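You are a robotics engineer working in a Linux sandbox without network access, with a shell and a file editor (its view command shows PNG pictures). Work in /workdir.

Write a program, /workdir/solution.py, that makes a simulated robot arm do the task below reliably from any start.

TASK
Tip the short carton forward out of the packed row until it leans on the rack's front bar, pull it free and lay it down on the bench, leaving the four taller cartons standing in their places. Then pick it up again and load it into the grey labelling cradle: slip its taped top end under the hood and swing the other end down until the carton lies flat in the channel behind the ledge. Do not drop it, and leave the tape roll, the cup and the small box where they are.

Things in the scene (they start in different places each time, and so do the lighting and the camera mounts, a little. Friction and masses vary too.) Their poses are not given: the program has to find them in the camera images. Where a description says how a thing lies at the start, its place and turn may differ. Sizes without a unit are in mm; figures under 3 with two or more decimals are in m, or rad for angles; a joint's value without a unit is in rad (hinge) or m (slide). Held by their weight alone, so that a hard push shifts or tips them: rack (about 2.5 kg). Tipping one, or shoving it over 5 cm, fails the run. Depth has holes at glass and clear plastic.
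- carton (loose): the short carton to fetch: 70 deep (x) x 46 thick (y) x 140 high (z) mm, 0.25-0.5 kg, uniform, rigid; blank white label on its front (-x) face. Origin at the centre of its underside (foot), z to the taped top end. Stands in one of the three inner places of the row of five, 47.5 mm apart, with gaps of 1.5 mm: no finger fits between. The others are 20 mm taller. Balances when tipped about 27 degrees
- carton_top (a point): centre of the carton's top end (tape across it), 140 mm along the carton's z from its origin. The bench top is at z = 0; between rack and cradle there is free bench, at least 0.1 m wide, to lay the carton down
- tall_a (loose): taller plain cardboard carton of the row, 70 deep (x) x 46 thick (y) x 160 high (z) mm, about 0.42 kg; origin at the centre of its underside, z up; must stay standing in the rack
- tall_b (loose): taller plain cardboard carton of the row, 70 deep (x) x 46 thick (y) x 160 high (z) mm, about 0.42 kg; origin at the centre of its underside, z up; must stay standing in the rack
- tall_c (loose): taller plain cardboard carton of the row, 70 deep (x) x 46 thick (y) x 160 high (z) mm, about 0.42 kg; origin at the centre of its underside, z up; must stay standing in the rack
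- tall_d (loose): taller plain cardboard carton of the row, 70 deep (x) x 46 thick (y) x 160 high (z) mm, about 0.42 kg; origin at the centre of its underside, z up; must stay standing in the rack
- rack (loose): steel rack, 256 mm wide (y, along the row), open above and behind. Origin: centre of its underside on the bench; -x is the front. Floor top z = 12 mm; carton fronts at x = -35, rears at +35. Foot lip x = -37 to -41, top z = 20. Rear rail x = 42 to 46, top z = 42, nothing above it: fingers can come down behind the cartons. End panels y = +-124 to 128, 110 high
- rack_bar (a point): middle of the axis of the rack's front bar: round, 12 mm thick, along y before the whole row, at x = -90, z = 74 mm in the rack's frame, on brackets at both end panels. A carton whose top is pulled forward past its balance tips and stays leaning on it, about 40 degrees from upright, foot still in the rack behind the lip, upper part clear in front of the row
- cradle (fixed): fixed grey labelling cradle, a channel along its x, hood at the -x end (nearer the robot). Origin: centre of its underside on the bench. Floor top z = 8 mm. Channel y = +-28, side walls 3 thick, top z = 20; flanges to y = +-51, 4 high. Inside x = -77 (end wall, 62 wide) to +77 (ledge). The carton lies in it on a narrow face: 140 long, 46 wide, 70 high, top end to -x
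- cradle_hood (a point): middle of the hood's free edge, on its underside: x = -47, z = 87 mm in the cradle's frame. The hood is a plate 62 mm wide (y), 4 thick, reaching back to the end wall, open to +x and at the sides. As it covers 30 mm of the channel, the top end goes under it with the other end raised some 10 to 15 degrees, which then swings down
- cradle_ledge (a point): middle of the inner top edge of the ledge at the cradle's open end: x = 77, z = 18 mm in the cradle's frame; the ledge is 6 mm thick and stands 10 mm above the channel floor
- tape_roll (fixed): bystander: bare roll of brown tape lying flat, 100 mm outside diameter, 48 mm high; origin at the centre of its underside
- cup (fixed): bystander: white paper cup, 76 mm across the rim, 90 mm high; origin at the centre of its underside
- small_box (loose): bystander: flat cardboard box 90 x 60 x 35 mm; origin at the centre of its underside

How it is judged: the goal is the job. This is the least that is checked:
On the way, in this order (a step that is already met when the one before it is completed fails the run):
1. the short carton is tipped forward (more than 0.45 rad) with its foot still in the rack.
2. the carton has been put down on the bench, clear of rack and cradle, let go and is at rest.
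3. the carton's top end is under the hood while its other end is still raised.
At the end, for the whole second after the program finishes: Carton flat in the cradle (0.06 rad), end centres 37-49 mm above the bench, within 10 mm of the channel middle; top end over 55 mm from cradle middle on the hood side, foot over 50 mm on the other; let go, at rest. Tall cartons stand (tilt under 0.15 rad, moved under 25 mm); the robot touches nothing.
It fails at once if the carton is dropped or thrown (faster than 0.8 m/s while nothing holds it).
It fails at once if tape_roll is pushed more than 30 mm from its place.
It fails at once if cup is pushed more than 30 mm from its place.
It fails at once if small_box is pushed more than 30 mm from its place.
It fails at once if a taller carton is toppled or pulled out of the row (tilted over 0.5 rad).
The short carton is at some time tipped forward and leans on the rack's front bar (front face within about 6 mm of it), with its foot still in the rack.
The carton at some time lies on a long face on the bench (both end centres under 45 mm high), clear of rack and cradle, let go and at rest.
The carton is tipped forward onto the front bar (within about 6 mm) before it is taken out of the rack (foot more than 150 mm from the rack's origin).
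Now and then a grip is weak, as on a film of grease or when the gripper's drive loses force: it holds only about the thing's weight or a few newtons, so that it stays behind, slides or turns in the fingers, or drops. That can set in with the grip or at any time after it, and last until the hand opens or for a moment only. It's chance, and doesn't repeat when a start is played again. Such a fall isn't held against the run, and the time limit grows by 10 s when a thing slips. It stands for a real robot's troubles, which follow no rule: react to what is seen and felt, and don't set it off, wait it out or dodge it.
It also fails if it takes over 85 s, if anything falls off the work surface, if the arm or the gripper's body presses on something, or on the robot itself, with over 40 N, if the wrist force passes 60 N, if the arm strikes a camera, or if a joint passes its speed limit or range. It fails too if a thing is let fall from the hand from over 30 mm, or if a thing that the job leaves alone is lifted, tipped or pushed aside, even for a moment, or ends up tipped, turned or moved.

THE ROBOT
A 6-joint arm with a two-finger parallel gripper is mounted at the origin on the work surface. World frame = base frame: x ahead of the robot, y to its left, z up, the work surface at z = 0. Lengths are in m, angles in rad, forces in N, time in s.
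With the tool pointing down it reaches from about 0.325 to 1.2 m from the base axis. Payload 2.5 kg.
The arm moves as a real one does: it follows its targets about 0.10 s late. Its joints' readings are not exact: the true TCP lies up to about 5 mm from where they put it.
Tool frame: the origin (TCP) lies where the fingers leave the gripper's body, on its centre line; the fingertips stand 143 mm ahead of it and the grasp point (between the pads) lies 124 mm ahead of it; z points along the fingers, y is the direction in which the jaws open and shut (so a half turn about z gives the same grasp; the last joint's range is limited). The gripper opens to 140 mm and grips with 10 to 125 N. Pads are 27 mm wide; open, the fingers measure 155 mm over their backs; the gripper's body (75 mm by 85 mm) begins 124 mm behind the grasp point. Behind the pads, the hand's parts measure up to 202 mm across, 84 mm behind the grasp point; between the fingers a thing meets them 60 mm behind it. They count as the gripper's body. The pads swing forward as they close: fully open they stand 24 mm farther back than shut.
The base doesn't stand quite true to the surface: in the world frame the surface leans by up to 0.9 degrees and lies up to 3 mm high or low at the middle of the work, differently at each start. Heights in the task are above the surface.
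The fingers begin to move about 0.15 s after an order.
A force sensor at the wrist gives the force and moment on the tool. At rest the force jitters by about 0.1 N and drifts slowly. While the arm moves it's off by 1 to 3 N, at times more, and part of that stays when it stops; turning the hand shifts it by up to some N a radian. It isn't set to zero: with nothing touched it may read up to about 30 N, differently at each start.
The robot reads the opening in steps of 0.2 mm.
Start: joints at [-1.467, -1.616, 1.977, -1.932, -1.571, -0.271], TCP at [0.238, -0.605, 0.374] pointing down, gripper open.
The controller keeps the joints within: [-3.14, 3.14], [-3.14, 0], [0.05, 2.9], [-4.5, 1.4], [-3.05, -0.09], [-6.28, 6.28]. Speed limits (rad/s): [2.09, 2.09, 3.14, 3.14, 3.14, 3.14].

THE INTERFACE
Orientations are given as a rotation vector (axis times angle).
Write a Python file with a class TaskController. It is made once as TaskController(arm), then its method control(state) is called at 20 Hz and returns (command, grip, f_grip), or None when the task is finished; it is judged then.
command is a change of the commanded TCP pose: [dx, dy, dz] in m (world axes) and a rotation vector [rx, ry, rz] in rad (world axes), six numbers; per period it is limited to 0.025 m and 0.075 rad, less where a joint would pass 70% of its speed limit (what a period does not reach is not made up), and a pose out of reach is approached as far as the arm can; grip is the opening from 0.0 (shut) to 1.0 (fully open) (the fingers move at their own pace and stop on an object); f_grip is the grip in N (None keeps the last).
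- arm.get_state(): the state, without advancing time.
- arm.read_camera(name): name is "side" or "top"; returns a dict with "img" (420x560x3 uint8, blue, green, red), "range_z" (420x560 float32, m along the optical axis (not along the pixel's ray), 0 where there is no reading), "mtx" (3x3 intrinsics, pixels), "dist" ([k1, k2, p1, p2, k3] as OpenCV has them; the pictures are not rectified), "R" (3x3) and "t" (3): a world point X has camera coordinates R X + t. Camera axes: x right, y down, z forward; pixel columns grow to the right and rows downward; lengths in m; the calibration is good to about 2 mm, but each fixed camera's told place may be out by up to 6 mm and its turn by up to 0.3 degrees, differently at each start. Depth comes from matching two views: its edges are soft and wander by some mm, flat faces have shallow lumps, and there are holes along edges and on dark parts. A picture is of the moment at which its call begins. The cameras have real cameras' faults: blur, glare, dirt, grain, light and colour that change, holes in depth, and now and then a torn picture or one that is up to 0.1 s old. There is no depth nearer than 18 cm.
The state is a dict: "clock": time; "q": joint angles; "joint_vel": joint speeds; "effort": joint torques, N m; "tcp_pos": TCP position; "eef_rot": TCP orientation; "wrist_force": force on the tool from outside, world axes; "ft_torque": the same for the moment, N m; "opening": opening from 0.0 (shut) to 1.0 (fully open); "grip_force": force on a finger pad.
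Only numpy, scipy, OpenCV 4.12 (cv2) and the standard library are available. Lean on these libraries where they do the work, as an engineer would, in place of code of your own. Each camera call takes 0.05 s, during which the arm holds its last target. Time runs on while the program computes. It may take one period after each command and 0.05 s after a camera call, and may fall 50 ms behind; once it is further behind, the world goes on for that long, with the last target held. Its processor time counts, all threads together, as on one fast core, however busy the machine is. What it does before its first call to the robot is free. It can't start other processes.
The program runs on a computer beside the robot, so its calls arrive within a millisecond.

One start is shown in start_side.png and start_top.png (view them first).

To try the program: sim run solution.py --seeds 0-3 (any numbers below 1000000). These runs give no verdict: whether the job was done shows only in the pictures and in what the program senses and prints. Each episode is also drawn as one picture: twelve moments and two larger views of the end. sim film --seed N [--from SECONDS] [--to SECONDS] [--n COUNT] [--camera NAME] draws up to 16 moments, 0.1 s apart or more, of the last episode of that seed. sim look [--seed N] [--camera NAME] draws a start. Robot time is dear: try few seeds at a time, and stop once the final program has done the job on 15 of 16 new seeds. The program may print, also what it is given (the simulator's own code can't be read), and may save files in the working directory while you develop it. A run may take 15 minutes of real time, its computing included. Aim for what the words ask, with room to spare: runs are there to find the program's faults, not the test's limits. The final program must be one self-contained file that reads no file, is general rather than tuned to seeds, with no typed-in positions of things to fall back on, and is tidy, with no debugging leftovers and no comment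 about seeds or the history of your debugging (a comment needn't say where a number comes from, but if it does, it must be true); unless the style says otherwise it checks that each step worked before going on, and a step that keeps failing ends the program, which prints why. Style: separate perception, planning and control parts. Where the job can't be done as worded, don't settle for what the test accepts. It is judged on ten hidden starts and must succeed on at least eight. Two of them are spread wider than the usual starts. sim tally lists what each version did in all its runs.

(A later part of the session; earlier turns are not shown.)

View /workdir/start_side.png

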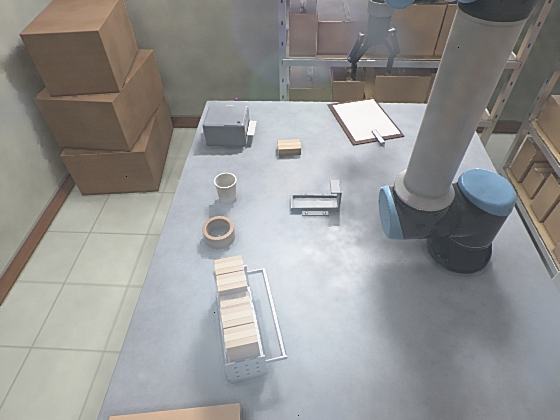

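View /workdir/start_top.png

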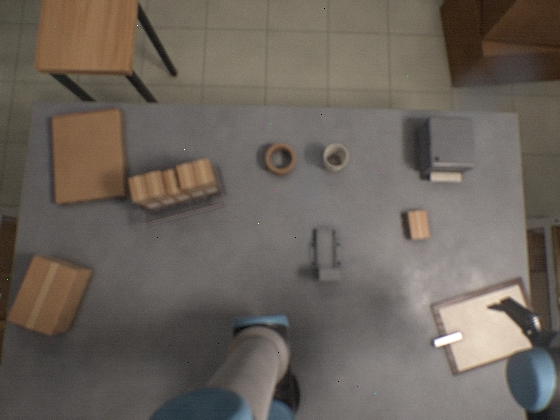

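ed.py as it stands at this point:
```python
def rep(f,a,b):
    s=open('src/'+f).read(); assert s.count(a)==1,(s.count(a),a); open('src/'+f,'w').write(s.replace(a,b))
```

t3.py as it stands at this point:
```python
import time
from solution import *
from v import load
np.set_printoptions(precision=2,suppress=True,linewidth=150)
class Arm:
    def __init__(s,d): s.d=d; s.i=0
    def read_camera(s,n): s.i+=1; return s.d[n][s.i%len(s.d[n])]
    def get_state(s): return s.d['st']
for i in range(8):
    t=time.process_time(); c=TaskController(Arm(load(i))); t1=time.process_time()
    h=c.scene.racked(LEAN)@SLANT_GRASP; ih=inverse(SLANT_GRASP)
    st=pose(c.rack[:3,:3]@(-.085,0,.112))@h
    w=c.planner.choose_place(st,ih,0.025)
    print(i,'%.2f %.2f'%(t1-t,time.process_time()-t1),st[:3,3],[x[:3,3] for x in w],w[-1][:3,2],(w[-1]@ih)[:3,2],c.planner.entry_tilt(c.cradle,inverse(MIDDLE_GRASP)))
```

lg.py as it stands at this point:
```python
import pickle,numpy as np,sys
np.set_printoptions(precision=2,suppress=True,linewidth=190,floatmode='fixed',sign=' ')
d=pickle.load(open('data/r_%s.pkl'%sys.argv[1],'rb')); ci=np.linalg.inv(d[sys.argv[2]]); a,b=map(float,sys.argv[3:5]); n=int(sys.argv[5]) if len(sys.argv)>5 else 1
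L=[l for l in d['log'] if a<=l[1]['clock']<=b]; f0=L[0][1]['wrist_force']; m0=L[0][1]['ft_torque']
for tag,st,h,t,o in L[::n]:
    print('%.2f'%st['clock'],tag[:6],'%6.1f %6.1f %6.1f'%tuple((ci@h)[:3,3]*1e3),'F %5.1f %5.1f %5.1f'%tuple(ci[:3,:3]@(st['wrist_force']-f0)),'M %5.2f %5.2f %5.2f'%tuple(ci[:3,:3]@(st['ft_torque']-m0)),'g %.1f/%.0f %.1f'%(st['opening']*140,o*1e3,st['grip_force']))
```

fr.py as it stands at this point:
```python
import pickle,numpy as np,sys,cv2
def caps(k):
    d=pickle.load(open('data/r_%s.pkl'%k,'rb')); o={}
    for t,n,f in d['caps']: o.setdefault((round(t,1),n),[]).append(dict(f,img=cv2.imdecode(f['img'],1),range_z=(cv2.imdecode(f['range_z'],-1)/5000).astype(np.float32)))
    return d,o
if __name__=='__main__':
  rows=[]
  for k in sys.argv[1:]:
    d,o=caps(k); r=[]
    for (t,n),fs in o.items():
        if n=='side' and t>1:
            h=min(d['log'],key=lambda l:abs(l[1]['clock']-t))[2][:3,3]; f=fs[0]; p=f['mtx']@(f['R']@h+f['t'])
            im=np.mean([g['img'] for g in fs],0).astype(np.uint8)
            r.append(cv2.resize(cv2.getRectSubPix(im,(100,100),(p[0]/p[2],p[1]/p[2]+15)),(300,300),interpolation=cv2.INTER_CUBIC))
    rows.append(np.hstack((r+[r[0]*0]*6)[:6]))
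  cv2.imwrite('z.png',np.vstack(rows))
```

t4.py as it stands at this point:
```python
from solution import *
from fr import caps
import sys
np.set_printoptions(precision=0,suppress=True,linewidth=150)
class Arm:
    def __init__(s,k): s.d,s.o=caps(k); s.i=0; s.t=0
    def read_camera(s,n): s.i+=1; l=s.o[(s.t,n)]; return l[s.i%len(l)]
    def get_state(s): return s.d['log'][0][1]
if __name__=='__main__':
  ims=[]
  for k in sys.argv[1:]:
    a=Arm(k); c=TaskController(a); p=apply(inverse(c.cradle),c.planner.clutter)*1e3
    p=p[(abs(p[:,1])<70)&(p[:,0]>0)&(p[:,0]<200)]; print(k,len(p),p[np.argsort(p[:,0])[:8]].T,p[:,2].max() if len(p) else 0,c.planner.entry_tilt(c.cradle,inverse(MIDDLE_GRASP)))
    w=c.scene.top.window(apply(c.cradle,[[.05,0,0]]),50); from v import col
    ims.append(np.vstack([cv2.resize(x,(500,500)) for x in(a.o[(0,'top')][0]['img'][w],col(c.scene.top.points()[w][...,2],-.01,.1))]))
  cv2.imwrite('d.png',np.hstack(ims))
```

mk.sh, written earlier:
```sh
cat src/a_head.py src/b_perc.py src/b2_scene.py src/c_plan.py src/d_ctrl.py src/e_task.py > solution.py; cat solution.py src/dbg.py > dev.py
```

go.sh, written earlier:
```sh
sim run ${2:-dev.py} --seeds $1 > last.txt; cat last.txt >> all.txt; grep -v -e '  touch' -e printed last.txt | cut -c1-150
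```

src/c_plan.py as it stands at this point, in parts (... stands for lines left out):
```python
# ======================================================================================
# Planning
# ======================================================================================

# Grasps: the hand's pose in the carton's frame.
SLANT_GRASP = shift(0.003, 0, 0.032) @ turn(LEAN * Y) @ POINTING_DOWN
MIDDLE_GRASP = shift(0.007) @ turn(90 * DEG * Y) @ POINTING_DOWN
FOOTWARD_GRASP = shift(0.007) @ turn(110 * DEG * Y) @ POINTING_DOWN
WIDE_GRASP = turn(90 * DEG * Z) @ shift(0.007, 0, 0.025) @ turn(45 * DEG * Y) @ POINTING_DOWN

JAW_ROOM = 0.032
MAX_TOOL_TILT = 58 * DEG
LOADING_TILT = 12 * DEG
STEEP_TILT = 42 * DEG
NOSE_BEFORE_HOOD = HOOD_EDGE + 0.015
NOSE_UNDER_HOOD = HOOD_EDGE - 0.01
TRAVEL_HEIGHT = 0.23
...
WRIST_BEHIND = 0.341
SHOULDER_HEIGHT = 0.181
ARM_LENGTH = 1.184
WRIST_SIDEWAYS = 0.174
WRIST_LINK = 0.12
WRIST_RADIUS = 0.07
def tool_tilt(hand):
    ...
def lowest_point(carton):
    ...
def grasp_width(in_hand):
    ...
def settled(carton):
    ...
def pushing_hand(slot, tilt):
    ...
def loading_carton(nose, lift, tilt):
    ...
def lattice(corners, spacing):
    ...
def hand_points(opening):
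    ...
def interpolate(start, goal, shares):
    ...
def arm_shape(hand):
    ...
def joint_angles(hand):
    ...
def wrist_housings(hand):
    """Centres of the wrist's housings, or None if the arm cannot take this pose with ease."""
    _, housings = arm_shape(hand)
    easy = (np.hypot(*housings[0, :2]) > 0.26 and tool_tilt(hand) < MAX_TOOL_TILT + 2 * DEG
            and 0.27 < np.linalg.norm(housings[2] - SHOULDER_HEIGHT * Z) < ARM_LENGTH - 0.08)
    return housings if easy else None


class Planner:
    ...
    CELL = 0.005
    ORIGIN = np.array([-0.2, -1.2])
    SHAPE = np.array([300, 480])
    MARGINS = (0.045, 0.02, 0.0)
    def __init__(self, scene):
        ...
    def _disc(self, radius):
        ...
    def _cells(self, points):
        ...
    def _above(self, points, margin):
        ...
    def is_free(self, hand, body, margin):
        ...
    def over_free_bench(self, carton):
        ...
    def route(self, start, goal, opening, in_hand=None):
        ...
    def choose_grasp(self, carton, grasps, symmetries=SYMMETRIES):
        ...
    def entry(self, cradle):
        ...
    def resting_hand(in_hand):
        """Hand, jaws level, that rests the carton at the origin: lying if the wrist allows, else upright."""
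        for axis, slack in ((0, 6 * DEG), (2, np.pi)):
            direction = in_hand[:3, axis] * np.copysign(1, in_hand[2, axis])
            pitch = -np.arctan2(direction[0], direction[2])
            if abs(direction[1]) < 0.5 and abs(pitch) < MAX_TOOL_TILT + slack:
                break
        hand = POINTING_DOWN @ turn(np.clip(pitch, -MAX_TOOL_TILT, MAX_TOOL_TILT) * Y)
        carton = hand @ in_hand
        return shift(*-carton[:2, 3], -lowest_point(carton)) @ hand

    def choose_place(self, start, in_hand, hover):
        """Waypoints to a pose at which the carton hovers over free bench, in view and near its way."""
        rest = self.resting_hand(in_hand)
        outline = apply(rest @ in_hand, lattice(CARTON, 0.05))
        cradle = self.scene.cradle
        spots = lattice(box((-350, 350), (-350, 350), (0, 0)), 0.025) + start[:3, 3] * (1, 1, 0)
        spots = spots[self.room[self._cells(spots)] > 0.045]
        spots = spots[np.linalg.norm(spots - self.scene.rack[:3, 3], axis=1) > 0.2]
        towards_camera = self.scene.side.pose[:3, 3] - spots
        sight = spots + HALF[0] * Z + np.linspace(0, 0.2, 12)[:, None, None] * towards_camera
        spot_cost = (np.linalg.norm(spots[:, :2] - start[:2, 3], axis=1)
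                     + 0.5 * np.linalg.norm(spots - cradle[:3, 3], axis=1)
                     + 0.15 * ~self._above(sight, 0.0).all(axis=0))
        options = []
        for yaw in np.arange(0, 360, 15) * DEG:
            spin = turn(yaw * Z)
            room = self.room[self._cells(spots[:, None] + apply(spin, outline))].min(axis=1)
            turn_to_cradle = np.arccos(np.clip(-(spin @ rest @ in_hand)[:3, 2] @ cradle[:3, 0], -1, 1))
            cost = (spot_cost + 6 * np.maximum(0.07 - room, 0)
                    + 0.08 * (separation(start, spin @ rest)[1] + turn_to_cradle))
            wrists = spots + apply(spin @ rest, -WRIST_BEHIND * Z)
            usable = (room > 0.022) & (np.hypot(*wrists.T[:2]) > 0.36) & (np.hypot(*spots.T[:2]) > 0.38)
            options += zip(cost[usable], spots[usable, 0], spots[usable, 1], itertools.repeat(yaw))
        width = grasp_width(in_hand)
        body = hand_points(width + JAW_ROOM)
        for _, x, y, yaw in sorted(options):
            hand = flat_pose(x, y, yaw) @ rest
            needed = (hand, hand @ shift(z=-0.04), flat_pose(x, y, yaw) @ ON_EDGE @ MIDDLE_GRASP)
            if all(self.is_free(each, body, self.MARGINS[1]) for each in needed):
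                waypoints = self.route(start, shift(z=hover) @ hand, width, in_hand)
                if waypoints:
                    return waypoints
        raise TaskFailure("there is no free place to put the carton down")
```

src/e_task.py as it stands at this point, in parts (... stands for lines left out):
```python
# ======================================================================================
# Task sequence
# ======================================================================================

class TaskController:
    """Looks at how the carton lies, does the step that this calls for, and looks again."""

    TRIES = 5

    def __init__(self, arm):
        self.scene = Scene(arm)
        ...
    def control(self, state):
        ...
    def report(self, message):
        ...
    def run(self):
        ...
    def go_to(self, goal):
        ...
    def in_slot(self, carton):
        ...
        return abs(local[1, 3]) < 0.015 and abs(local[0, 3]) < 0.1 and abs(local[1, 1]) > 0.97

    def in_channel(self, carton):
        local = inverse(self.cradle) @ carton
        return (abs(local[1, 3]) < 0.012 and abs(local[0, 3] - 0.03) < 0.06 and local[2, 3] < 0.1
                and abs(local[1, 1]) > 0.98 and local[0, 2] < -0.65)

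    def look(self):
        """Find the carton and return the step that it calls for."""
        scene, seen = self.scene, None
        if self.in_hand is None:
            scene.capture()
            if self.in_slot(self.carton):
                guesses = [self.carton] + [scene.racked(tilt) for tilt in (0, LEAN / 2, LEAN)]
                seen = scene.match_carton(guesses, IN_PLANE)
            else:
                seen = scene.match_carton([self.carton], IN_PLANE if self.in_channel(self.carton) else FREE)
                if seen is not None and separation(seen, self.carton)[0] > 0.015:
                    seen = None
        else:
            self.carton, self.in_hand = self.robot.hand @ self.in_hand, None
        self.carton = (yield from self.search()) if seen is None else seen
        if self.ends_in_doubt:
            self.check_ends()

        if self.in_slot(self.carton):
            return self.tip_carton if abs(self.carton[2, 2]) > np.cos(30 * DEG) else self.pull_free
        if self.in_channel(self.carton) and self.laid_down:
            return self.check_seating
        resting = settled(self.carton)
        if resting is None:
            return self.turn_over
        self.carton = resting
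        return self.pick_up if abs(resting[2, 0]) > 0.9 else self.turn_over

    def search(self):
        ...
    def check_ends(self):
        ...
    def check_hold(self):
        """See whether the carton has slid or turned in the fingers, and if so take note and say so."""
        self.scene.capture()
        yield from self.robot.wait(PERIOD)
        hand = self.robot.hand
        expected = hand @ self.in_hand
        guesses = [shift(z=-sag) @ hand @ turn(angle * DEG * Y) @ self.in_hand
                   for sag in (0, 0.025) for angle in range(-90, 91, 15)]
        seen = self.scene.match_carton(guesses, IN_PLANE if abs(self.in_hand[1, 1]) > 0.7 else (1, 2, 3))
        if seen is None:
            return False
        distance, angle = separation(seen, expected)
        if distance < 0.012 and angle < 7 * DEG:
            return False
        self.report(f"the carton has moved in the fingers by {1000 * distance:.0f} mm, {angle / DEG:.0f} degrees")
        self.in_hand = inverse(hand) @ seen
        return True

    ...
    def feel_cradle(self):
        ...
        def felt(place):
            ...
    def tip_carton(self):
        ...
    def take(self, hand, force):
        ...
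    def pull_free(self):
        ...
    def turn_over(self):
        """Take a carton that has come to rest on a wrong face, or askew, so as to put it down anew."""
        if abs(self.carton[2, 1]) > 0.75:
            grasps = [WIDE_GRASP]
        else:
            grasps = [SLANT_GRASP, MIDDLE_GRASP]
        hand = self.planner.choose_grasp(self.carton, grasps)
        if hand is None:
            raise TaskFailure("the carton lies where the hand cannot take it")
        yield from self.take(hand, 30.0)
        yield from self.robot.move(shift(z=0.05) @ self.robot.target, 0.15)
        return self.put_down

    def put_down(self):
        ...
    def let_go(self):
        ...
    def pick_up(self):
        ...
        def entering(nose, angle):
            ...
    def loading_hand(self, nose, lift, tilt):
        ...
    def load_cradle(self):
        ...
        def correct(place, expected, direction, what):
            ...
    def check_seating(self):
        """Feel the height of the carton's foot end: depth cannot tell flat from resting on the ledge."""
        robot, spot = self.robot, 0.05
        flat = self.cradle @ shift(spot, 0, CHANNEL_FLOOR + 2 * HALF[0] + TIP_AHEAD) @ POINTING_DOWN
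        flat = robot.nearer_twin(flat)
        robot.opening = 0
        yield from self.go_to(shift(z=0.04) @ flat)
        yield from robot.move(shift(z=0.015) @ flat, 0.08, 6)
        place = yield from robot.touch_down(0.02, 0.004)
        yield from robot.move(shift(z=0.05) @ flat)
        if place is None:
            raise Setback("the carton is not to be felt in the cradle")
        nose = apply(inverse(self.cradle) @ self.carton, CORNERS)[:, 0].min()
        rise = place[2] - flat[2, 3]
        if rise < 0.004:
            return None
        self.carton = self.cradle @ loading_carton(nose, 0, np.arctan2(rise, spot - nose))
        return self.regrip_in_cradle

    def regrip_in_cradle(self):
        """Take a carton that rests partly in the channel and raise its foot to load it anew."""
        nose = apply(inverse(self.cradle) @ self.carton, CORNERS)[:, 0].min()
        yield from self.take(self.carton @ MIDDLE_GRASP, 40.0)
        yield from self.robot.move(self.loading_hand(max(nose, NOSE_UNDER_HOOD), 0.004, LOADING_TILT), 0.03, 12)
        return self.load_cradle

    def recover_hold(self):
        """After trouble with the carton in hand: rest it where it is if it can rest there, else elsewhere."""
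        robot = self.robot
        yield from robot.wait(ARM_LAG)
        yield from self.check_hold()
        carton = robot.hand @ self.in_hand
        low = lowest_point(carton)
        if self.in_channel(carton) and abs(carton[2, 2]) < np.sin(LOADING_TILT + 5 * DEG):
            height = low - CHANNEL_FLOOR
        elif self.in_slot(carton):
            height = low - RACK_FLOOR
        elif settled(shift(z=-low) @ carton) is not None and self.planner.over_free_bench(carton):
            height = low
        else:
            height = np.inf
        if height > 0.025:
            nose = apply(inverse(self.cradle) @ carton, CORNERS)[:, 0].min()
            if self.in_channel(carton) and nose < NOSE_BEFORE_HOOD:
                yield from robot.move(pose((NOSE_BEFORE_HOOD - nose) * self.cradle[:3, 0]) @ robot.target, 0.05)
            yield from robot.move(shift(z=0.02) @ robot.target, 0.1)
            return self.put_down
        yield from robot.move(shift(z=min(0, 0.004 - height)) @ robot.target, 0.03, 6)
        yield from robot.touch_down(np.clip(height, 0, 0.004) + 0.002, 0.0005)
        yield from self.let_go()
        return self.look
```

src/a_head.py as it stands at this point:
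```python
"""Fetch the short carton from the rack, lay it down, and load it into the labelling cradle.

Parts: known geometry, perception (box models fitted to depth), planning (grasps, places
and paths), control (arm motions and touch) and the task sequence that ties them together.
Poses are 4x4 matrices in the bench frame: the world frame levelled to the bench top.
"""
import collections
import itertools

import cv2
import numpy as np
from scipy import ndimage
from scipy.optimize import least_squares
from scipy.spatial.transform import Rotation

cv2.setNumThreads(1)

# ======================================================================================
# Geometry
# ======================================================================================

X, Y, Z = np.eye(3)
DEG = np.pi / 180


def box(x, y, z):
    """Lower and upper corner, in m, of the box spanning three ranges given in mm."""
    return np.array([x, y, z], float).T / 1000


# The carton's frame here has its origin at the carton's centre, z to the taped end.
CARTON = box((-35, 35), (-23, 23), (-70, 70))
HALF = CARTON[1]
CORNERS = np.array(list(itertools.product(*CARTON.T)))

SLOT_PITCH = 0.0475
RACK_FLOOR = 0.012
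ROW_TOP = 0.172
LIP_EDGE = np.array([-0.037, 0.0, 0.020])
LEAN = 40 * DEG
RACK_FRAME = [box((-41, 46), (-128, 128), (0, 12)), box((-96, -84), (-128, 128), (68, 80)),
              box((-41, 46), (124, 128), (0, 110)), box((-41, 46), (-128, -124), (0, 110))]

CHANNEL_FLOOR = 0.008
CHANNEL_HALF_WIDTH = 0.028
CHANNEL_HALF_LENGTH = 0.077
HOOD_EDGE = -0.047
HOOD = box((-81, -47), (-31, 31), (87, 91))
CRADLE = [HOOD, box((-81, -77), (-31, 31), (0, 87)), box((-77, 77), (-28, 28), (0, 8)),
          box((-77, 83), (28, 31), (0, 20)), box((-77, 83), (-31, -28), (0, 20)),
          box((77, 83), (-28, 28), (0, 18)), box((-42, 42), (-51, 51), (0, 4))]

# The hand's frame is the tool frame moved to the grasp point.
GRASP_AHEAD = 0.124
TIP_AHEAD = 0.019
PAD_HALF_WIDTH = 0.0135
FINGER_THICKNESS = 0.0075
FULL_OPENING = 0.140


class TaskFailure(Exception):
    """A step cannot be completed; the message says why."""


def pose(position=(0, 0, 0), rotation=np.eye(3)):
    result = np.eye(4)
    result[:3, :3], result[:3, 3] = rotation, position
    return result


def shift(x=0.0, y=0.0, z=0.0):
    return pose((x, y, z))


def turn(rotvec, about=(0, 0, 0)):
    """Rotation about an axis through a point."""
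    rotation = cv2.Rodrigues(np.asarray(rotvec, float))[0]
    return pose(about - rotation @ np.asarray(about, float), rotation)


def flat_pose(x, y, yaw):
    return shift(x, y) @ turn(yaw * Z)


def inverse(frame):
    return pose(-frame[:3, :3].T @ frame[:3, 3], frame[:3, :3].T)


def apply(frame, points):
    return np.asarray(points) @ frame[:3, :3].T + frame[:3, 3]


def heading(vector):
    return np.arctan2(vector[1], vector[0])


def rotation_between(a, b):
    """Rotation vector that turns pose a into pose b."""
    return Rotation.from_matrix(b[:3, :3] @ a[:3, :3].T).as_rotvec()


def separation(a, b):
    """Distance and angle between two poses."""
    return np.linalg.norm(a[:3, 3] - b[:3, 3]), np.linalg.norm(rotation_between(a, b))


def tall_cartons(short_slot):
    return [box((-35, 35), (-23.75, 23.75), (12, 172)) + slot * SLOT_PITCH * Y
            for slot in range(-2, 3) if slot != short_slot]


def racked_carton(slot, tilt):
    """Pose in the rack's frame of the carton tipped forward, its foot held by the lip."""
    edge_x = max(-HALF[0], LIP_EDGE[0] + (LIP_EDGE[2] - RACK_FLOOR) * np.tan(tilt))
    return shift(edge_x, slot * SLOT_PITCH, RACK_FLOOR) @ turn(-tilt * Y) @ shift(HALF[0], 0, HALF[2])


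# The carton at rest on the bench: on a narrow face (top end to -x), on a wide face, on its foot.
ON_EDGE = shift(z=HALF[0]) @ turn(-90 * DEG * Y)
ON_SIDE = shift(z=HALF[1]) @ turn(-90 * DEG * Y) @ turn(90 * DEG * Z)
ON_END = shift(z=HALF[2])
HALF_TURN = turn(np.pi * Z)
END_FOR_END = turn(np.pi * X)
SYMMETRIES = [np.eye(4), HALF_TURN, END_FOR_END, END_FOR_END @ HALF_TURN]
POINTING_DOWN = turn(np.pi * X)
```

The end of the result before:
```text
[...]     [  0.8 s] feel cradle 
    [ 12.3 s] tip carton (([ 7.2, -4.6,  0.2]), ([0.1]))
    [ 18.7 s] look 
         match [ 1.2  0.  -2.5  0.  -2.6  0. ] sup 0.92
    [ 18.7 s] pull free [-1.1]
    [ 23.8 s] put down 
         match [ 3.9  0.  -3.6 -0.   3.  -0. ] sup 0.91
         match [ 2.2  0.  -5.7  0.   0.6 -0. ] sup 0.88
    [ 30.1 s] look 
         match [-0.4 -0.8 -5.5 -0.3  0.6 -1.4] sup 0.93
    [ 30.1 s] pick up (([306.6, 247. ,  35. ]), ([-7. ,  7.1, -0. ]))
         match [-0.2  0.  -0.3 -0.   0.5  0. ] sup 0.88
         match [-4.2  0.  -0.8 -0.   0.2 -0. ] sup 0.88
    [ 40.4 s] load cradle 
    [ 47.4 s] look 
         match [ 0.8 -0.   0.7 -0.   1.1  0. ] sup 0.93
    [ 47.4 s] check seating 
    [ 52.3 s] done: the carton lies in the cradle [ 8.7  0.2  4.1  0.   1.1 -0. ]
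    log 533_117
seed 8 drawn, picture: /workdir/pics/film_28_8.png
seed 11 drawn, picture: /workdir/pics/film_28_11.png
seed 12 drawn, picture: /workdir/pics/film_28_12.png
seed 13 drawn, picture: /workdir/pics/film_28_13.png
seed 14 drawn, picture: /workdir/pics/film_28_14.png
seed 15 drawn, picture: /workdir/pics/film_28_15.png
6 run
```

```bash
cd /workdir; cat > inj.sh <<'E'
# usage: inj.sh seed tag delay
cat dev.py > fault.py; cat >> fault.py <<F
_TD=TaskController
class TaskController(_TD):
    t0=None
    def control(s,st):
        r=super().control(st)
        if s.t0 is None and s.tag=="$2": s.t0=st['clock']
        if r is not None and s.t0 is not None and 0<=st['clock']-s.t0-$3<0.3: r=(r[0],0.36,r[2])
        return r
F
sh go.sh $1 fault.py | tail -n +1 | sed '3,8d'
E
sh inj.sh 16 "pull free" 4.3; sh inj.sh 17 "put down" 1.0;  sh inj.sh 18 "load cradle" 0.2
```

```text
seed 16: ran (68.3 s, 0.55 s of it while the program computed)
  peaks (forces smoothed over 0.04 s; joint_speed as a share of its limit): {'wrist_N': 16.39, 'joint_speed': 0.62}
    [ 24.9 s] setback: the grip has weakened or shifted 
    [ 24.9 s] recover hold 
    [ 25.0 s] setback: the carton slipped out of the fingers 
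    [ 25.0 s] look 
         search (array([681.1, 108.4,  81.8]), array([-0.4, -1.3,  9.9])) sup 0.91
    [ 27.1 s] tip carton (([2.2, 3.6, 4.5]), ([0.5]))
    [ 33.7 s] look 
         match [ 1.7  0.  -1.4  0.  -1.1 -0. ] sup 0.94
    [ 33.7 s] pull free [1.8]
    [ 38.8 s] put down 
         match [ 0.1  0.   0.9 -0.   0.2 -0. ] sup 0.90
         match [ 1.7  0.  -1.2  0.   0.  -0. ] sup 0.87
    [ 45.2 s] look 
         match [-1.7 -0.8 -2.2 -0.5 -0.3 -0.2] sup 0.95
    [ 45.2 s] pick up (([481. , -68.9,  35. ]), ([-7.1, -7. ,  0. ]))
         match [-0.   0.  -0.1 -0.   0.  -0. ] sup 0.85
         match [-0.3  0.   0.   0.  -0.2  0. ] sup 0.90
    [ 54.4 s] load cradle 
    [ 61.7 s] look 
         match [-0.3  0.   1.7 -0.   3.   0. ] sup 0.95
    [ 61.7 s] check seating 
    [ 66.6 s] done: the carton lies in the cradle [ 8.   0.1  4.9  0.   3.1 -0. ]
    log 675_161
seed 16 drawn, picture: /workdir/pics/film_29_16.png
1 run
seed 17: ran (28.9 s, 0.4 s of it while the program computed)
  peaks (forces smoothed over 0.04 s; joint_speed as a share of its limit): {'wrist_N': 16.11, 'joint_speed': 0.4}
    [ 23.3 s] put down 
         match [ 1.9 -0.  -0.7 -0.   1.5 -0. ] sup 0.89
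    [ 24.5 s] setback: the grip has weakened or shifted 
    [ 24.5 s] recover hold 
         match None sup 0.15
    [ 25.1 s] setback: the carton slipped out of the fingers 
    [ 25.1 s] look 
         search (array([244.6, 121. ,  34.1]), array([10. , -0.3, -0.6])) sup 0.93
         tape 0.000
    [ 27.1 s] pick up (([244.6, 121. ,  35. ]), ([-9.9,  1.7, -0. ]))
    [ 27.1 s] turn over (([244.6, 121. ,  35. ]), ([-9.9,  1.7, -0. ]))
    [ 27.1 s] giving up: the carton lies where the hand cannot take it 
    log 496_133
seed 17 drawn, picture: /workdir/pics/film_30_17.png
1 run
seed 18: ran (47.58 s, 0.62 s of it while the program computed)
  peaks (forces smoothed over 0.04 s; joint_speed as a share of its limit): {'wrist_N': 26.44, 'joint_speed': 0.57}
    [ 24.6 s] put down 
         match [ 1.   0.  -1.7 -0.  -0.   0. ] sup 0.88
         match [ 1.4  0.  -4.2 -0.   2.7  0. ] sup 0.88
    [ 30.8 s] look 
         match [-0.2 -2.2 -4.8  1.   1.   1. ] sup 0.91
    [ 30.8 s] pick up (([384.9, 151.3,  35. ]), ([-5.1,  8.6, -0. ]))
         match [ 1.2  0.  -1.8  0.   0.3  0. ] sup 0.82
         match [-2.8 -0.  -1.5  0.  -0.5 -0. ] sup 0.89
    [ 40.8 s] load cradle 
    [ 41.3 s] setback: the grip has weakened or shifted 
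    [ 41.3 s] recover hold 
         match [-10.1   0.    0.5  -0.   10.9   0. ] sup 0.85
    [ 41.7 s] the carton has moved in the fingers by 10 mm, 11 degrees 
    [ 42.1 s] setback: unexpected contact of 19 N 
    [ 42.1 s] recover hold 
         match [-1.7  0.  -1.8  0.  -1.7 -0. ] sup 0.86
    [ 43.0 s] setback: unexpected contact of 28 N 
    [ 43.0 s] recover hold 
         match [-0.7  0.  -1.2  0.  -0.9 -0. ] sup 0.86
    [ 43.9 s] setback: unexpected contact of 32 N 
    [ 43.9 s] recover hold 
         match [-0.1  0.  -1.6  0.  -0.8 -0. ] sup 0.87
    [ 44.9 s] setback: unexpected contact of 31 N 
    [ 44.9 s] recover hold 
         match [ 0.1  0.  -0.7  0.  -1.5 -0. ] sup 0.85
    [ 45.8 s] setback: unexpected contact of 30 N 
    [ 45.8 s] giving up: the step 'recover hold' keeps failing 
    log 609_156
seed 18 drawn, picture: /workdir/pics/film_31_18.png
1 run
```

```bash
cd /workdir; python3 - <<'E'
from ed import rep
rep('c_plan.py','''MIDDLE_GRASP = shift(0.007) @ turn(90 * DEG * Y) @ POINTING_DOWN
FOOTWARD_GRASP = shift(0.007) @ turn(110 * DEG * Y) @ POINTING_DOWN
''','''MIDDLE_GRASP, FOOTWARD_GRASP, *LEANING_GRASPS = (
    shift(0.007) @ turn((90 + lean) * DEG * Y) @ POINTING_DOWN for lean in (0, 20, 30, 40, 50))
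''')
rep('c_plan.py','''WIDE_GRASP = turn(90 * DEG * Z) @ shift(0.007, 0, 0.025) @ turn(45 * DEG * Y) @ POINTING_DOWN
''','''WIDE_GRASP, WIDE_MIDDLE_GRASP = (
    turn(90 * DEG * Z) @ shift(0.007, 0, along) @ turn(angle * DEG * Y) @ POINTING_DOWN
    for along, angle in ((0.025, 45), (0.0, 90)))
''')
rep('c_plan.py',"and 0.27 < np","and 0.25 < np")
rep('c_plan.py','''        """Hand, jaws level, that rests the carton at the origin: lying if the wrist allows, else upright."""
        for axis, slack in ((0, 6 * DEG), (2, np.pi)):''','''        """Hand, jaws level, that rests the carton at the origin: on a narrow face if the wrist allows."""
        for axis in (0, 2, 1):''')
rep('c_plan.py',"MAX_TOOL_TILT + slack","MAX_TOOL_TILT + 6 * DEG")
rep('c_plan.py','''                     + 0.15 * ~self''','''                     + 2 * np.maximum(0.43 - np.hypot(*spots.T[:2]), 0)
                     + 0.15 * ~self''')
rep('c_plan.py',"self.room[self._cells(spots[:, None] + apply(spin, outline))]","self.room[self._cells(spots[:, None] + apply(spin, outline))]")
rep('c_plan.py','''            needed = (hand, hand @ shift(z=-0.04), flat_pose(x, y, yaw) @ ON_EDGE @ MIDDLE_GRASP)
            if all(self.is_free(each, body, self.MARGINS[1]) for each in needed):
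''','''            if (all(self.is_free(hand @ shift(z=-back), body, self.MARGINS[1]) for back in (0, 0.04))
                    and self.choose_grasp(hand @ in_hand, [next_grasp]) is not None):
''')
rep('c_plan.py','''        for _, x, y, yaw in sorted''','''        next_grasp = (MIDDLE_GRASP, WIDE_GRASP, SLANT_GRASP)[np.argmax(np.abs((rest @ in_hand)[2, :3]))]
        for _, x, y, yaw in sorted''')
s=open('src/e_task.py').read()
a=s.index("        if abs(self.carton[2, 1]) > 0.75"); b=s.index("        yield from self.take(hand, 30.0)")
s=s[:a]+'''        for grasps in ([SLANT_GRASP, MIDDLE_GRASP, FOOTWARD_GRASP] + LEANING_GRASPS, [WIDE_GRASP], [WIDE_MIDDLE_GRASP]):
            hand = self.planner.choose_grasp(self.carton, grasps[:1] if abs(self.carton[2, 2]) > 0.95 else grasps)
            if hand is not None:
                break
        else:
            raise TaskFailure("the carton lies where the hand cannot take it")
'''+s[b:]
open('src/e_task.py','w').write(s)
rep('e_task.py','''        yield from robot.move(shift(z=min(0, 0.004 - height)) @ robot.target, 0.03, 6)
        yield from robot.touch_down(np.clip(height, 0, 0.004) + 0.002, 0.0005)
''','''        if height > 0.004:
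            yield from robot.touch_down(height, 0.001)
''')
rep('e_task.py',"for sag in (0, 0.025)","for sag in (0, 0.02, 0.04)")
rep('e_task.py','''        if self.in_channel(self.carton) and self.laid_down:
''','''        if self.laid_down and self.in_channel(self.carton) and abs(self.carton[2, 2]) < np.sin(LOADING_TILT):
''')
rep('e_task.py','''        robot, spot = self.robot, 0.05
''','''        robot, spot = self.robot, 0.05
        nose = self.nose(self.carton)
        if nose > NOSE_UNDER_HOOD:
            self.carton = self.cradle @ loading_carton(nose, 0, np.arctan2(LEDGE_HEIGHT, CHANNEL_HALF_LENGTH - nose))
            return self.regrip_in_cradle
        if robot.state["clock"] > TIME_LIMIT - 7:
            self.report("no time is left to feel the carton; going by sight")
            return None
''')
rep('e_task.py','''        nose = apply(inverse(self.cradle) @ self.carton, CORNERS)[:, 0].min()
        rise''','''        rise''')
rep('e_task.py','''        nose = apply(inverse(self.cradle) @ self.carton, CORNERS)[:, 0].min()
''','''        nose = max(self.nose(self.carton), NOSE_UNDER_HOOD)
''')
rep('e_task.py',"max(nose, NOSE_UNDER_HOOD), 0.004","nose, 0.004")
rep('e_task.py',"nose = apply(inverse(self.cradle) @ carton, CORNERS)[:, 0].min()","nose = self.nose(carton)")
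rep('e_task.py','''    def look(self):''','''    def nose(self, carton):
        """The x, in the cradle's frame, of the carton's edge nearest the end wall."""
        return apply(inverse(self.cradle) @ carton, CORNERS)[:, 0].min()

    def look(self):''')
rep('e_task.py','''class TaskController:''','''TIME_LIMIT = 85.0


class TaskController:''')
rep('a_head.py',"HOOD_EDGE =","LEDGE_HEIGHT = 0.010\nHOOD_EDGE =")
E
sh mk.sh; python3 t3.py | cut -c1-140;  sh inj.sh 17 "put down" 1.0;  sh inj.sh 18 "load cradle" 0.2 | tail -n +8
cat dev.py > fault.py; cat >> fault.py <<'F'
_src=Planner.resting_hand; _n=[0]
def _rh(in_hand):
    if _n[0]>=2: return _src(in_hand)
    axis=(2,1)[_n[0]]; _n[0]+=1
    d=in_hand[:3,axis]*np.copysign(1,in_hand[2,axis]); hand=POINTING_DOWN@turn(-np.arctan2(d[0],d[2])*Y); c=hand@in_hand
    return shift(*-c[:2,3],-lowest_point(c))@hand
Planner.resting_hand=staticmethod(_rh)
_to=TaskController.turn_over
def turn_over(s):
    if _n[0]!=1: return (yield from _to(s))
    yield from s.take(s.planner.choose_grasp(s.carton,[WIDE_GRASP]),30.)
    yield from s.robot.move(shift(z=0.05)@s.robot.target,0.15); s.ends_in_doubt=True
    return s.put_down
TaskController.turn_over=turn_over
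F
sh go.sh 19 fault.py
```

```text
seed 17: ran (28.94 s, 0.44 s of it while the program computed)
  peaks (forces smoothed over 0.04 s; joint_speed as a share of its limit): {'wrist_N': 16.13, 'joint_speed': 0.4}
    [ 23.3 s] put down 
         match [-5.   0.  -7.7  0.   3.  -0. ] sup 0.89
    [ 24.5 s] setback: the grip has weakened or shifted 
    [ 24.5 s] recover hold 
         match None sup -0.04
    [ 25.1 s] setback: the carton slipped out of the fingers 
    [ 25.1 s] look 
         search (array([266.2,  53.7,  22.4]), array([ -0.2, -10. ,   0.1])) sup 0.90
         tape 0.234
    [ 27.1 s] turn over (([266.2,  53.7,  23. ]), ([-10. ,  -0.2,   0. ]))
    [ 27.1 s] giving up: the carton lies where the hand cannot take it 
    log 496_133
seed 17 drawn, picture: /workdir/pics/film_32_17.png
1 run
    [ 30.0 s] pick up (([361.6, 252.8,  35. ]), ([-8.7,  4.9, -0. ]))
         match [ 0.5  0.  -0.5 -0.  -0.  -0. ] sup 0.87
         match [-3.3  0.  -2.1 -0.   0.3  0. ] sup 0.88
    [ 40.3 s] load cradle 
    [ 40.7 s] setback: the grip has weakened or shifted 
    [ 40.7 s] recover hold 
         match [-9.  -0.  -0.7 -0.  12.2  0. ] sup 0.84
    [ 41.1 s] the carton has moved in the fingers by 9 mm, 12 degrees 
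    [ 42.6 s] look 
         match [-5.1  0.  -3.  -0.  -6.  -0. ] sup 0.90
    [ 42.6 s] check seating 
    [ 42.6 s] regrip in cradle 
    [ 46.5 s] load cradle 
    [ 53.8 s] look 
         match [-0.7  0.   0.6 -0.   0.9  0. ] sup 0.94
    [ 53.8 s] check seating 
    [ 58.7 s] done: the carton lies in the cradle [ 7.3  0.1  3.6  0.   0.9 -0. ]
    log 609_156
seed 18 drawn, picture: /workdir/pics/film_33_18.png
1 run
seed 19: ran (87.56 s, 0.81 s of it while the program computed)
  peaks (forces smoothed over 0.04 s; joint_speed as a share of its limit): {'wrist_N': 19.44, 'joint_speed': 0.55}
    rack [570.3 145.2   0.    0.    0.   -1.5] -1 cradle [ 501.4 -217.9    0.     0.     0.    -2.7]
    [  0.8 s] feel cradle 
    [ 10.7 s] tip carton (([-4.1, -6.6,  2.1]), ([0.]))
    [ 17.0 s] look 
         match [ 0.7  0.  -1.6  0.  -1.8 -0. ] sup 0.92
    [ 17.0 s] pull free [1.9]
    [ 22.1 s] put down 
         match [0.2 0.  0.7 0.  0.  0. ] sup 0.88
         match [ 1.   0.   2.1 -0.  -0.2 -0. ] sup 0.88
    [ 28.8 s] look 
         match [ 2.7 -2.1 -1.   1.2 -2.3 -1.1] sup 0.94
    [ 28.8 s] turn over (([471.2, -76. ,  70. ]), ([-0., -0., 10.]))
    [ 34.7 s] put down 
         match [ 0.  -0.3 -2.5  0.7  0.  -0. ] sup 0.93
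         match [ 0.   1.2 -7.2  0.9  0.   0. ] sup 0.89
    [ 42.9 s] look 
         match [-2.1  1.8 -6.5 -0.4 -0.8 -1.4] sup 0.95
         tape 0.365
    [ 42.9 s] turn over (([ 350.7, -384.4,   23. ]), ([-10. ,  -0.1,   0. ]))
    [ 50.2 s] put down 
         match [ 0.   0.9 -1.9  2.3  0.   0. ] sup 0.90
         match [-0.   0.2  1.4  2.8  0.   0. ] sup 0.88
    [ 56.7 s] look 
         match [-0.6  1.5 -1.3  0.5 -0.1  0.6] sup 0.89
    [ 56.7 s] turn over (([ 324. , -384.7,   70. ]), ([ 0., -0., 10.]))
    [ 62.8 s] put down 
         match [-1.4 -0.  -2.2  0.   0.1  0. ] sup 0.88
         match [-0.6  0.  -5.  -0.  -1.3 -0. ] sup 0.88
    [ 69.1 s] look 
         match [ 0.6  2.6 -5.9  0.7 -1.1 -2.1] sup 0.93
    [ 69.1 s] pick up (([ 329.6, -390. ,   35. ]), ([-10. ,   0.1,   0. ]))
         match [-0.   0.  -0.3  0.   0.1 -0. ] sup 0.88
         match [-0.2  0.  -0.4  0.   2.  -0. ] sup 0.88
    [ 78.4 s] load cradle 
    [ 83.8 s] setback: unexpected contact of 9 N 
    [ 83.8 s] recover hold 
         match [-5.6  0.   4.2  0.   9.1 -0. ] sup 0.87
    [ 84.2 s] the carton has moved in the fingers by 7 mm, 9 degrees 
    [ 85.3 s] look 
         match [-6.4  0.  -2.5 -0.  -3.   0. ] sup 0.93
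    [ 85.3 s] check seating 
    [ 85.3 s] no time is left to feel the carton; going by sight 
    [ 85.3 s] done: the carton lies in the cradle [ 5.8  1.1  1.9 -0.   0.2 -0.1]
    log 570_145
seed 19 drawn, picture: /workdir/pics/film_34_19.png
1 run
Traceback (most recent call last):
  File "/workdir/t3.py", line 14, in <module>
    print(i,'%.2f %.2f'%(t1-t,time.process_time()-t1),st[:3,3],[x[:3,3] for x in w],w[-1][:3,2],(w[-1]@ih)[:3,2],c.planner.entry_tilt(c.cradle,inverse(MIDDLE_GRASP)))
                                                                                                                 ^^^^^^^^^^^^^^^^^^^^
AttributeError: 'Planner' object has no attribute 'entry_tilt'
```

```bash
cd /workdir; python3 lg.py 570_145 cradle 77.4 84 2; tail -22 last.txt | grep touch; grep -B0 -A3 "load cradle" all.txt | grep touch | awk '{printf "%s %s | ", $(NF-1),$NF} NR%3==0{print ""}'; python3 fr.py 570_145
```

View /workdir/pics/film_34_19.png

```text
77.40 pick u   45.0    0.2   98.3 F   0.0   0.0   0.0 M  0.00  0.00  0.00 g 45.1/0 39.8
77.50 pick u   45.0    0.2   97.9 F  -0.0   0.0   0.1 M -0.00 -0.01 -0.01 g 45.1/0 39.8
77.60 pick u   44.9    0.1   96.4 F   0.1  -0.2   0.0 M  0.00 -0.01 -0.00 g 45.1/0 39.8
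77.70 pick u   44.6    0.2   93.8 F   0.2   0.1   0.0 M -0.00 -0.01 -0.01 g 45.1/0 39.8
77.80 pick u   44.2    0.2   90.3 F   0.2   0.0   0.5 M  0.00 -0.00 -0.01 g 45.1/0 39.8
77.90 pick u   43.8    0.2   86.2 F   0.4   0.3   0.2 M -0.00 -0.00 -0.01 g 45.1/0 39.8
78.00 pick u   43.4    0.2   82.0 F  -0.1  -0.3  -0.5 M  0.01  0.01 -0.01 g 45.1/0 39.8
78.10 pick u   43.0    0.2   77.9 F  -0.2  -0.2  -0.6 M -0.01  0.01 -0.01 g 45.1/0 39.8
78.20 pick u   42.6    0.2   74.2 F  -0.1  -0.1  -0.0 M  0.00  0.01 -0.01 g 45.1/0 39.8
78.30 pick u   42.3    0.2   71.2 F   0.1  -0.2   0.1 M -0.00  0.02 -0.01 g 45.1/0 39.8
78.40 load c   42.1    0.3   69.2 F   0.0  -0.0  -0.7 M -0.00  0.02  0.00 g 45.1/0 39.8
78.50 load c   42.0    0.3   68.5 F   0.2  -0.3  -0.5 M -0.00  0.01 -0.00 g 45.1/0 39.8
78.60 load c   42.0    0.2   68.4 F   0.1  -0.1  -0.1 M -0.00  0.00 -0.01 g 45.1/0 39.8
78.70 load c   42.0    0.2   68.3 F   0.3  -0.2   0.1 M  0.00 -0.00 -0.01 g 45.1/0 39.8
78.80 load c   42.0    0.2   67.8 F   0.5  -0.3   0.1 M -0.00  0.00 -0.01 g 45.1/0 39.8
78.90 load c   42.0    0.2   67.2 F   0.4   0.2  -0.0 M  0.00  0.01 -0.00 g 45.1/0 39.8
79.00 load c   42.0    0.2   66.6 F   0.2  -0.1  -0.4 M -0.00  0.00 -0.01 g 45.1/0 39.8
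79.10 load c   42.0    0.2   66.0 F   0.4  -0.3  -0.5 M -0.00  0.00 -0.00 g 45.1/0 39.8
79.20 load c   42.0    0.2   65.4 F   0.3  -0.1  -0.1 M -0.00  0.00 -0.01 g 45.1/0 39.8
79.30 load c   42.0    0.2   64.8 F   0.1  -0.2  -0.3 M -0.00  0.01 -0.01 g 45.1/0 39.8
79.40 load c   42.0    0.2   64.2 F   0.3  -0.1   0.3 M -0.01 -0.01 -0.00 g 45.1/0 39.8
79.50 load c   42.1    0.2   63.7 F   0.3  -0.0   0.6 M -0.02 -0.10 -0.00 g 45.1/0 39.7
79.60 load c   42.1    0.2   63.0 F   0.3  -0.2   0.5 M -0.00 -0.10  0.00 g 45.1/0 39.7
79.70 load c   42.1    0.2   62.4 F   0.3  -0.0   0.4 M -0.01 -0.10 -0.00 g 44.9/0 39.7
79.80 load c   42.1    0.2   61.9 F   0.1  -0.1   0.6 M -0.02 -0.11  0.00 g 44.9/0 39.7
79.90 load c   42.2    0.1   61.5 F  -1.3   1.5   5.6 M  0.52  0.05  0.12 g 44.9/0 40.1
80.00 load c   41.9    0.3   62.8 F   0.1   0.2   0.1 M  0.01 -0.01 -0.00 g 44.9/0 39.8
80.10 load c   41.8    0.3   63.3 F   0.4  -0.1  -0.1 M  0.00 -0.03 -0.01 g 44.9/0 39.8
80.20 load c   41.1    0.3   63.3 F   0.4  -0.1  -0.1 M -0.01 -0.04 -0.01 g 44.9/0 39.8
80.30 load c   39.4    0.3   63.3 F   0.2   0.0  -0.1 M -0.00 -0.04 -0.00 g 44.9/0 39.8
80.40 load c   37.0    0.3   63.3 F   0.9  -0.2  -0.9 M -0.01 -0.02 -0.01 g 44.9/0 39.8
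80.50 load c   33.9    0.3   63.3 F   0.1  -0.1  -0.0 M -0.01 -0.02 -0.01 g 44.9/0 39.8
80.60 load c   30.4    0.3   63.3 F  -0.0  -0.6  -0.3 M -0.00 -0.02 -0.01 g 44.9/0 39.8
80.70 load c   26.6    0.3   63.3 F  -0.4  -0.8  -0.1 M  0.00 -0.00 -0.00 g 44.9/0 39.8
80.80 load c   22.7    0.3   63.3 F   0.8  -0.0  -0.5 M -0.00 -0.00 -0.01 g 44.9/0 39.8
80.90 load c   19.0    0.3   63.3 F   0.1   0.0  -0.8 M -0.00  0.02 -0.00 g 44.9/0 39.8
81.00 load c   15.5    0.3   63.3 F   0.4   0.1  -0.1 M -0.00  0.01 -0.01 g 44.9/0 39.8
81.10 load c   12.5    0.3   63.3 F   0.9   0.3  -0.2 M  0.00  0.02 -0.00 g 44.9/0 39.8
81.20 load c   10.2    0.2   63.3 F   0.3  -0.5  -0.4 M -0.00  0.02 -0.00 g 44.9/0 39.8
81.30 load c    8.7    0.2   63.3 F  -0.4  -0.0  -0.4 M -0.00  0.04 -0.01 g 44.9/0 39.8
81.40 load c    8.1    0.2   63.3 F  -0.0  -0.1  -0.3 M -0.00  0.02 -0.01 g 44.9/0 39.8
81.50 load c    8.0    0.2   63.3 F   0.0  -0.1  -0.3 M -0.00 -0.00 -0.00 g 44.9/0 39.8
81.60 load c    7.8    0.2   63.3 F   0.1   0.1  -0.3 M -0.01 -0.04 -0.00 g 44.9/0 39.8
81.70 load c    6.7    0.2   63.3 F  -0.5   0.0  -0.2 M -0.00 -0.01 -0.02 g 44.9/0 39.8
81.80 load c    5.6    0.2   63.3 F   0.2  -0.1  -0.1 M -0.01 -0.01 -0.01 g 44.9/0 39.8
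81.90 load c    4.4    0.2   63.3 F   0.3  -0.4  -0.2 M -0.01  0.00 -0.00 g 44.9/0 39.8
82.00 load c    3.2    0.2   63.3 F   0.3  -0.4  -0.2 M -0.00 -0.00 -0.00 g 44.9/0 39.8
82.10 load c    2.0    0.2   63.3 F   0.4   0.0   0.1 M -0.00  0.00 -0.01 g 44.9/0 39.8
82.20 load c    0.8    0.2   63.3 F  -0.2  -0.1   0.1 M  0.00 -0.01 -0.01 g 44.9/0 39.8
82.30 load c   -0.4    0.2   63.3 F   0.0   0.2  -0.3 M -0.01 -0.00 -0.00 g 44.9/0 39.8
82.40 load c   -1.5    0.2   63.4 F   3.4   0.3   0.1 M  0.02 -0.99 -0.07 g 44.9/0 39.8
82.50 load c   -0.5    0.4   63.2 F   0.1   0.8  -0.5 M  0.05  0.01  0.00 g 44.9/0 39.7
82.60 load c    1.9    0.3   63.2 F   0.5  -0.3  -0.6 M -0.01 -0.07 -0.01 g 44.9/0 39.8
82.70 load c    2.2    0.4   63.1 F   0.1  -0.2  -0.5 M  0.01 -0.00 -0.01 g 44.9/0 39.8
82.80 load c    2.2    0.4   63.1 F   0.3   0.0  -0.5 M  0.01  0.01 -0.00 g 44.9/0 39.8
82.90 load c    2.2    0.3   63.1 F  -0.3  -0.0  -0.4 M -0.02 -0.00 -0.00 g 44.9/0 39.7
83.00 load c    2.0    0.3   62.7 F  -0.7  -0.1  -0.5 M  0.00 -0.02 -0.01 g 44.9/0 39.7
83.10 load c    1.8    0.2   61.9 F  -0.2  -0.5  -0.3 M -0.02 -0.07 -0.01 g 44.9/0 39.7
83.20 load c    1.5    0.2   60.8 F   0.2  -0.1  -0.6 M -0.01 -0.13 -0.00 g 44.9/0 39.7
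83.30 load c    1.2    0.2   59.5 F   0.6  -0.4   0.1 M -0.01 -0.21 -0.01 g 44.9/0 39.7
83.40 load c    0.7    0.2   58.1 F   1.0  -0.5  -0.4 M -0.02 -0.30 -0.01 g 44.9/0 39.7
83.50 load c    0.2    0.2   56.5 F   1.0   0.1  -0.9 M -0.02 -0.39 -0.02 g 44.9/0 39.7
83.60 load c    0.0    0.1   55.5 F   2.4   1.6   2.7 M  0.38 -0.83  0.01 g 44.9/0 40.3
83.70 load c    0.0    0.8   57.4 F  -0.8   0.2   0.6 M  0.04 -0.34 -0.01 g 44.9/0 40.0
83.80 recove   -0.2    1.1   58.0 F  -0.0  -0.3  -0.1 M -0.02 -0.37 -0.02 g 44.9/0 40.0
83.90 recove   -0.2    1.0   58.1 F   0.0  -0.1  -0.3 M -0.02 -0.39 -0.02 g 44.9/0 40.0
           touch [ -0.  -0. -10.] 5.3 z=38.7
           touch [ -0.  -0. -10.] 7.1 z=61.6
           touch [-10.    0.5  -0. ] 9.8 z=63.4
5.0 z=63.7 | 11.0 z=65.6 | 2.0 z=50.1 | 
3.9 z=64.9 | 12.3 z=66.6 | 2.3 z=51.2 | 
3.9 z=64.8 | 9.9 z=66.6 | 2.3 z=50.7 | 
4.1 z=64.6 | 11.6 z=66.4 | 2.3 z=50.8 | 
6.2 z=62.6 | 15.0 z=64.4 | 2.0 z=49.8 | 
3.3 z=65.4 | 10.9 z=67.3 | 2.4 z=51.4 | 
5.3 z=63.4 | 11.5 z=65.2 | 1.9 z=49.9 | 
3.7 z=63.9 | 9.5 z=65.8 | 2.2 z=49.7 | 
7.1 z=61.6 | 9.8 z=63.4 |
```

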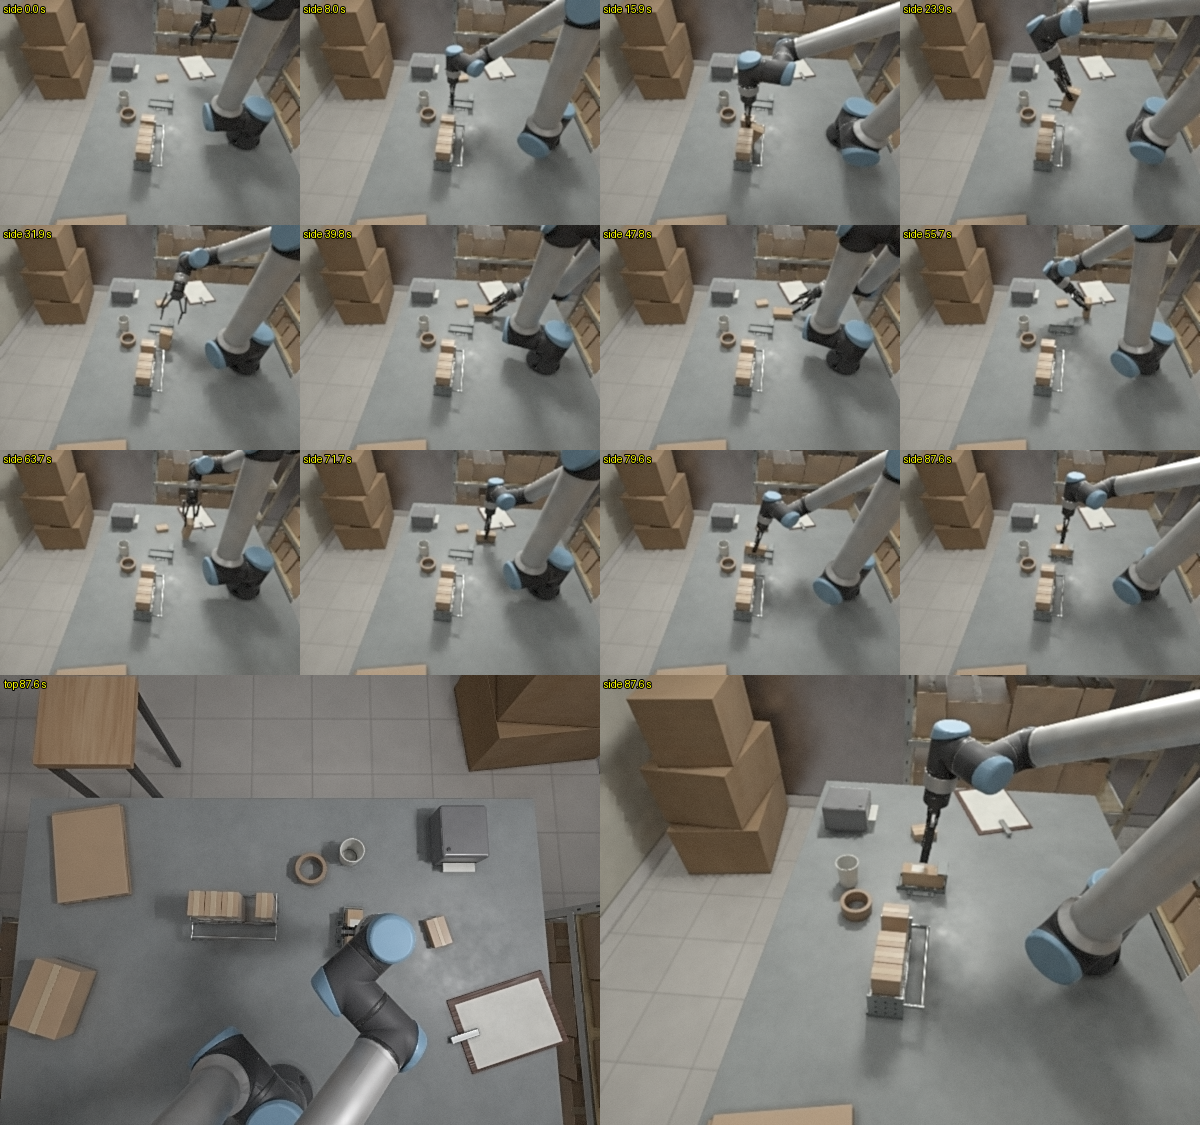

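```bash
cd /workdir; cat > t6.py <<'E'
from t4 import *
a=Arm('570_145'); c=TaskController(a); ims=[]
for t,g in ((42.9,flat_pose(.3507,-.3844,0)@ON_SIDE),(69.1,flat_pose(.3296,-.39,0)@ON_EDGE)):
    a.t=min({t for t,n in a.o},key=lambda x:abs(x-t)); c.scene.capture(); m=c.scene.match_carton([g],FREE); print(c.scene.tape_evidence(m))
    A,B=np.meshgrid(np.arange(-40,41)*.001,np.arange(-100,100)*.001)
    for cam in c.scene.cameras:
      for f in(1,-1): ims.append(cv2.resize(cv2.remap(np.median(cam.images,0).astype(np.uint8),cam.project(apply(m,np.dstack([A*0+.035*f,A,-B])))[0],None,1),None,fx=2,fy=2))
cv2.imwrite('z.png',np.hstack(ims))
E
python3 t6.py
```

View /workdir/z.png

```text
0.33765951364728597
0.2773418551382605
```

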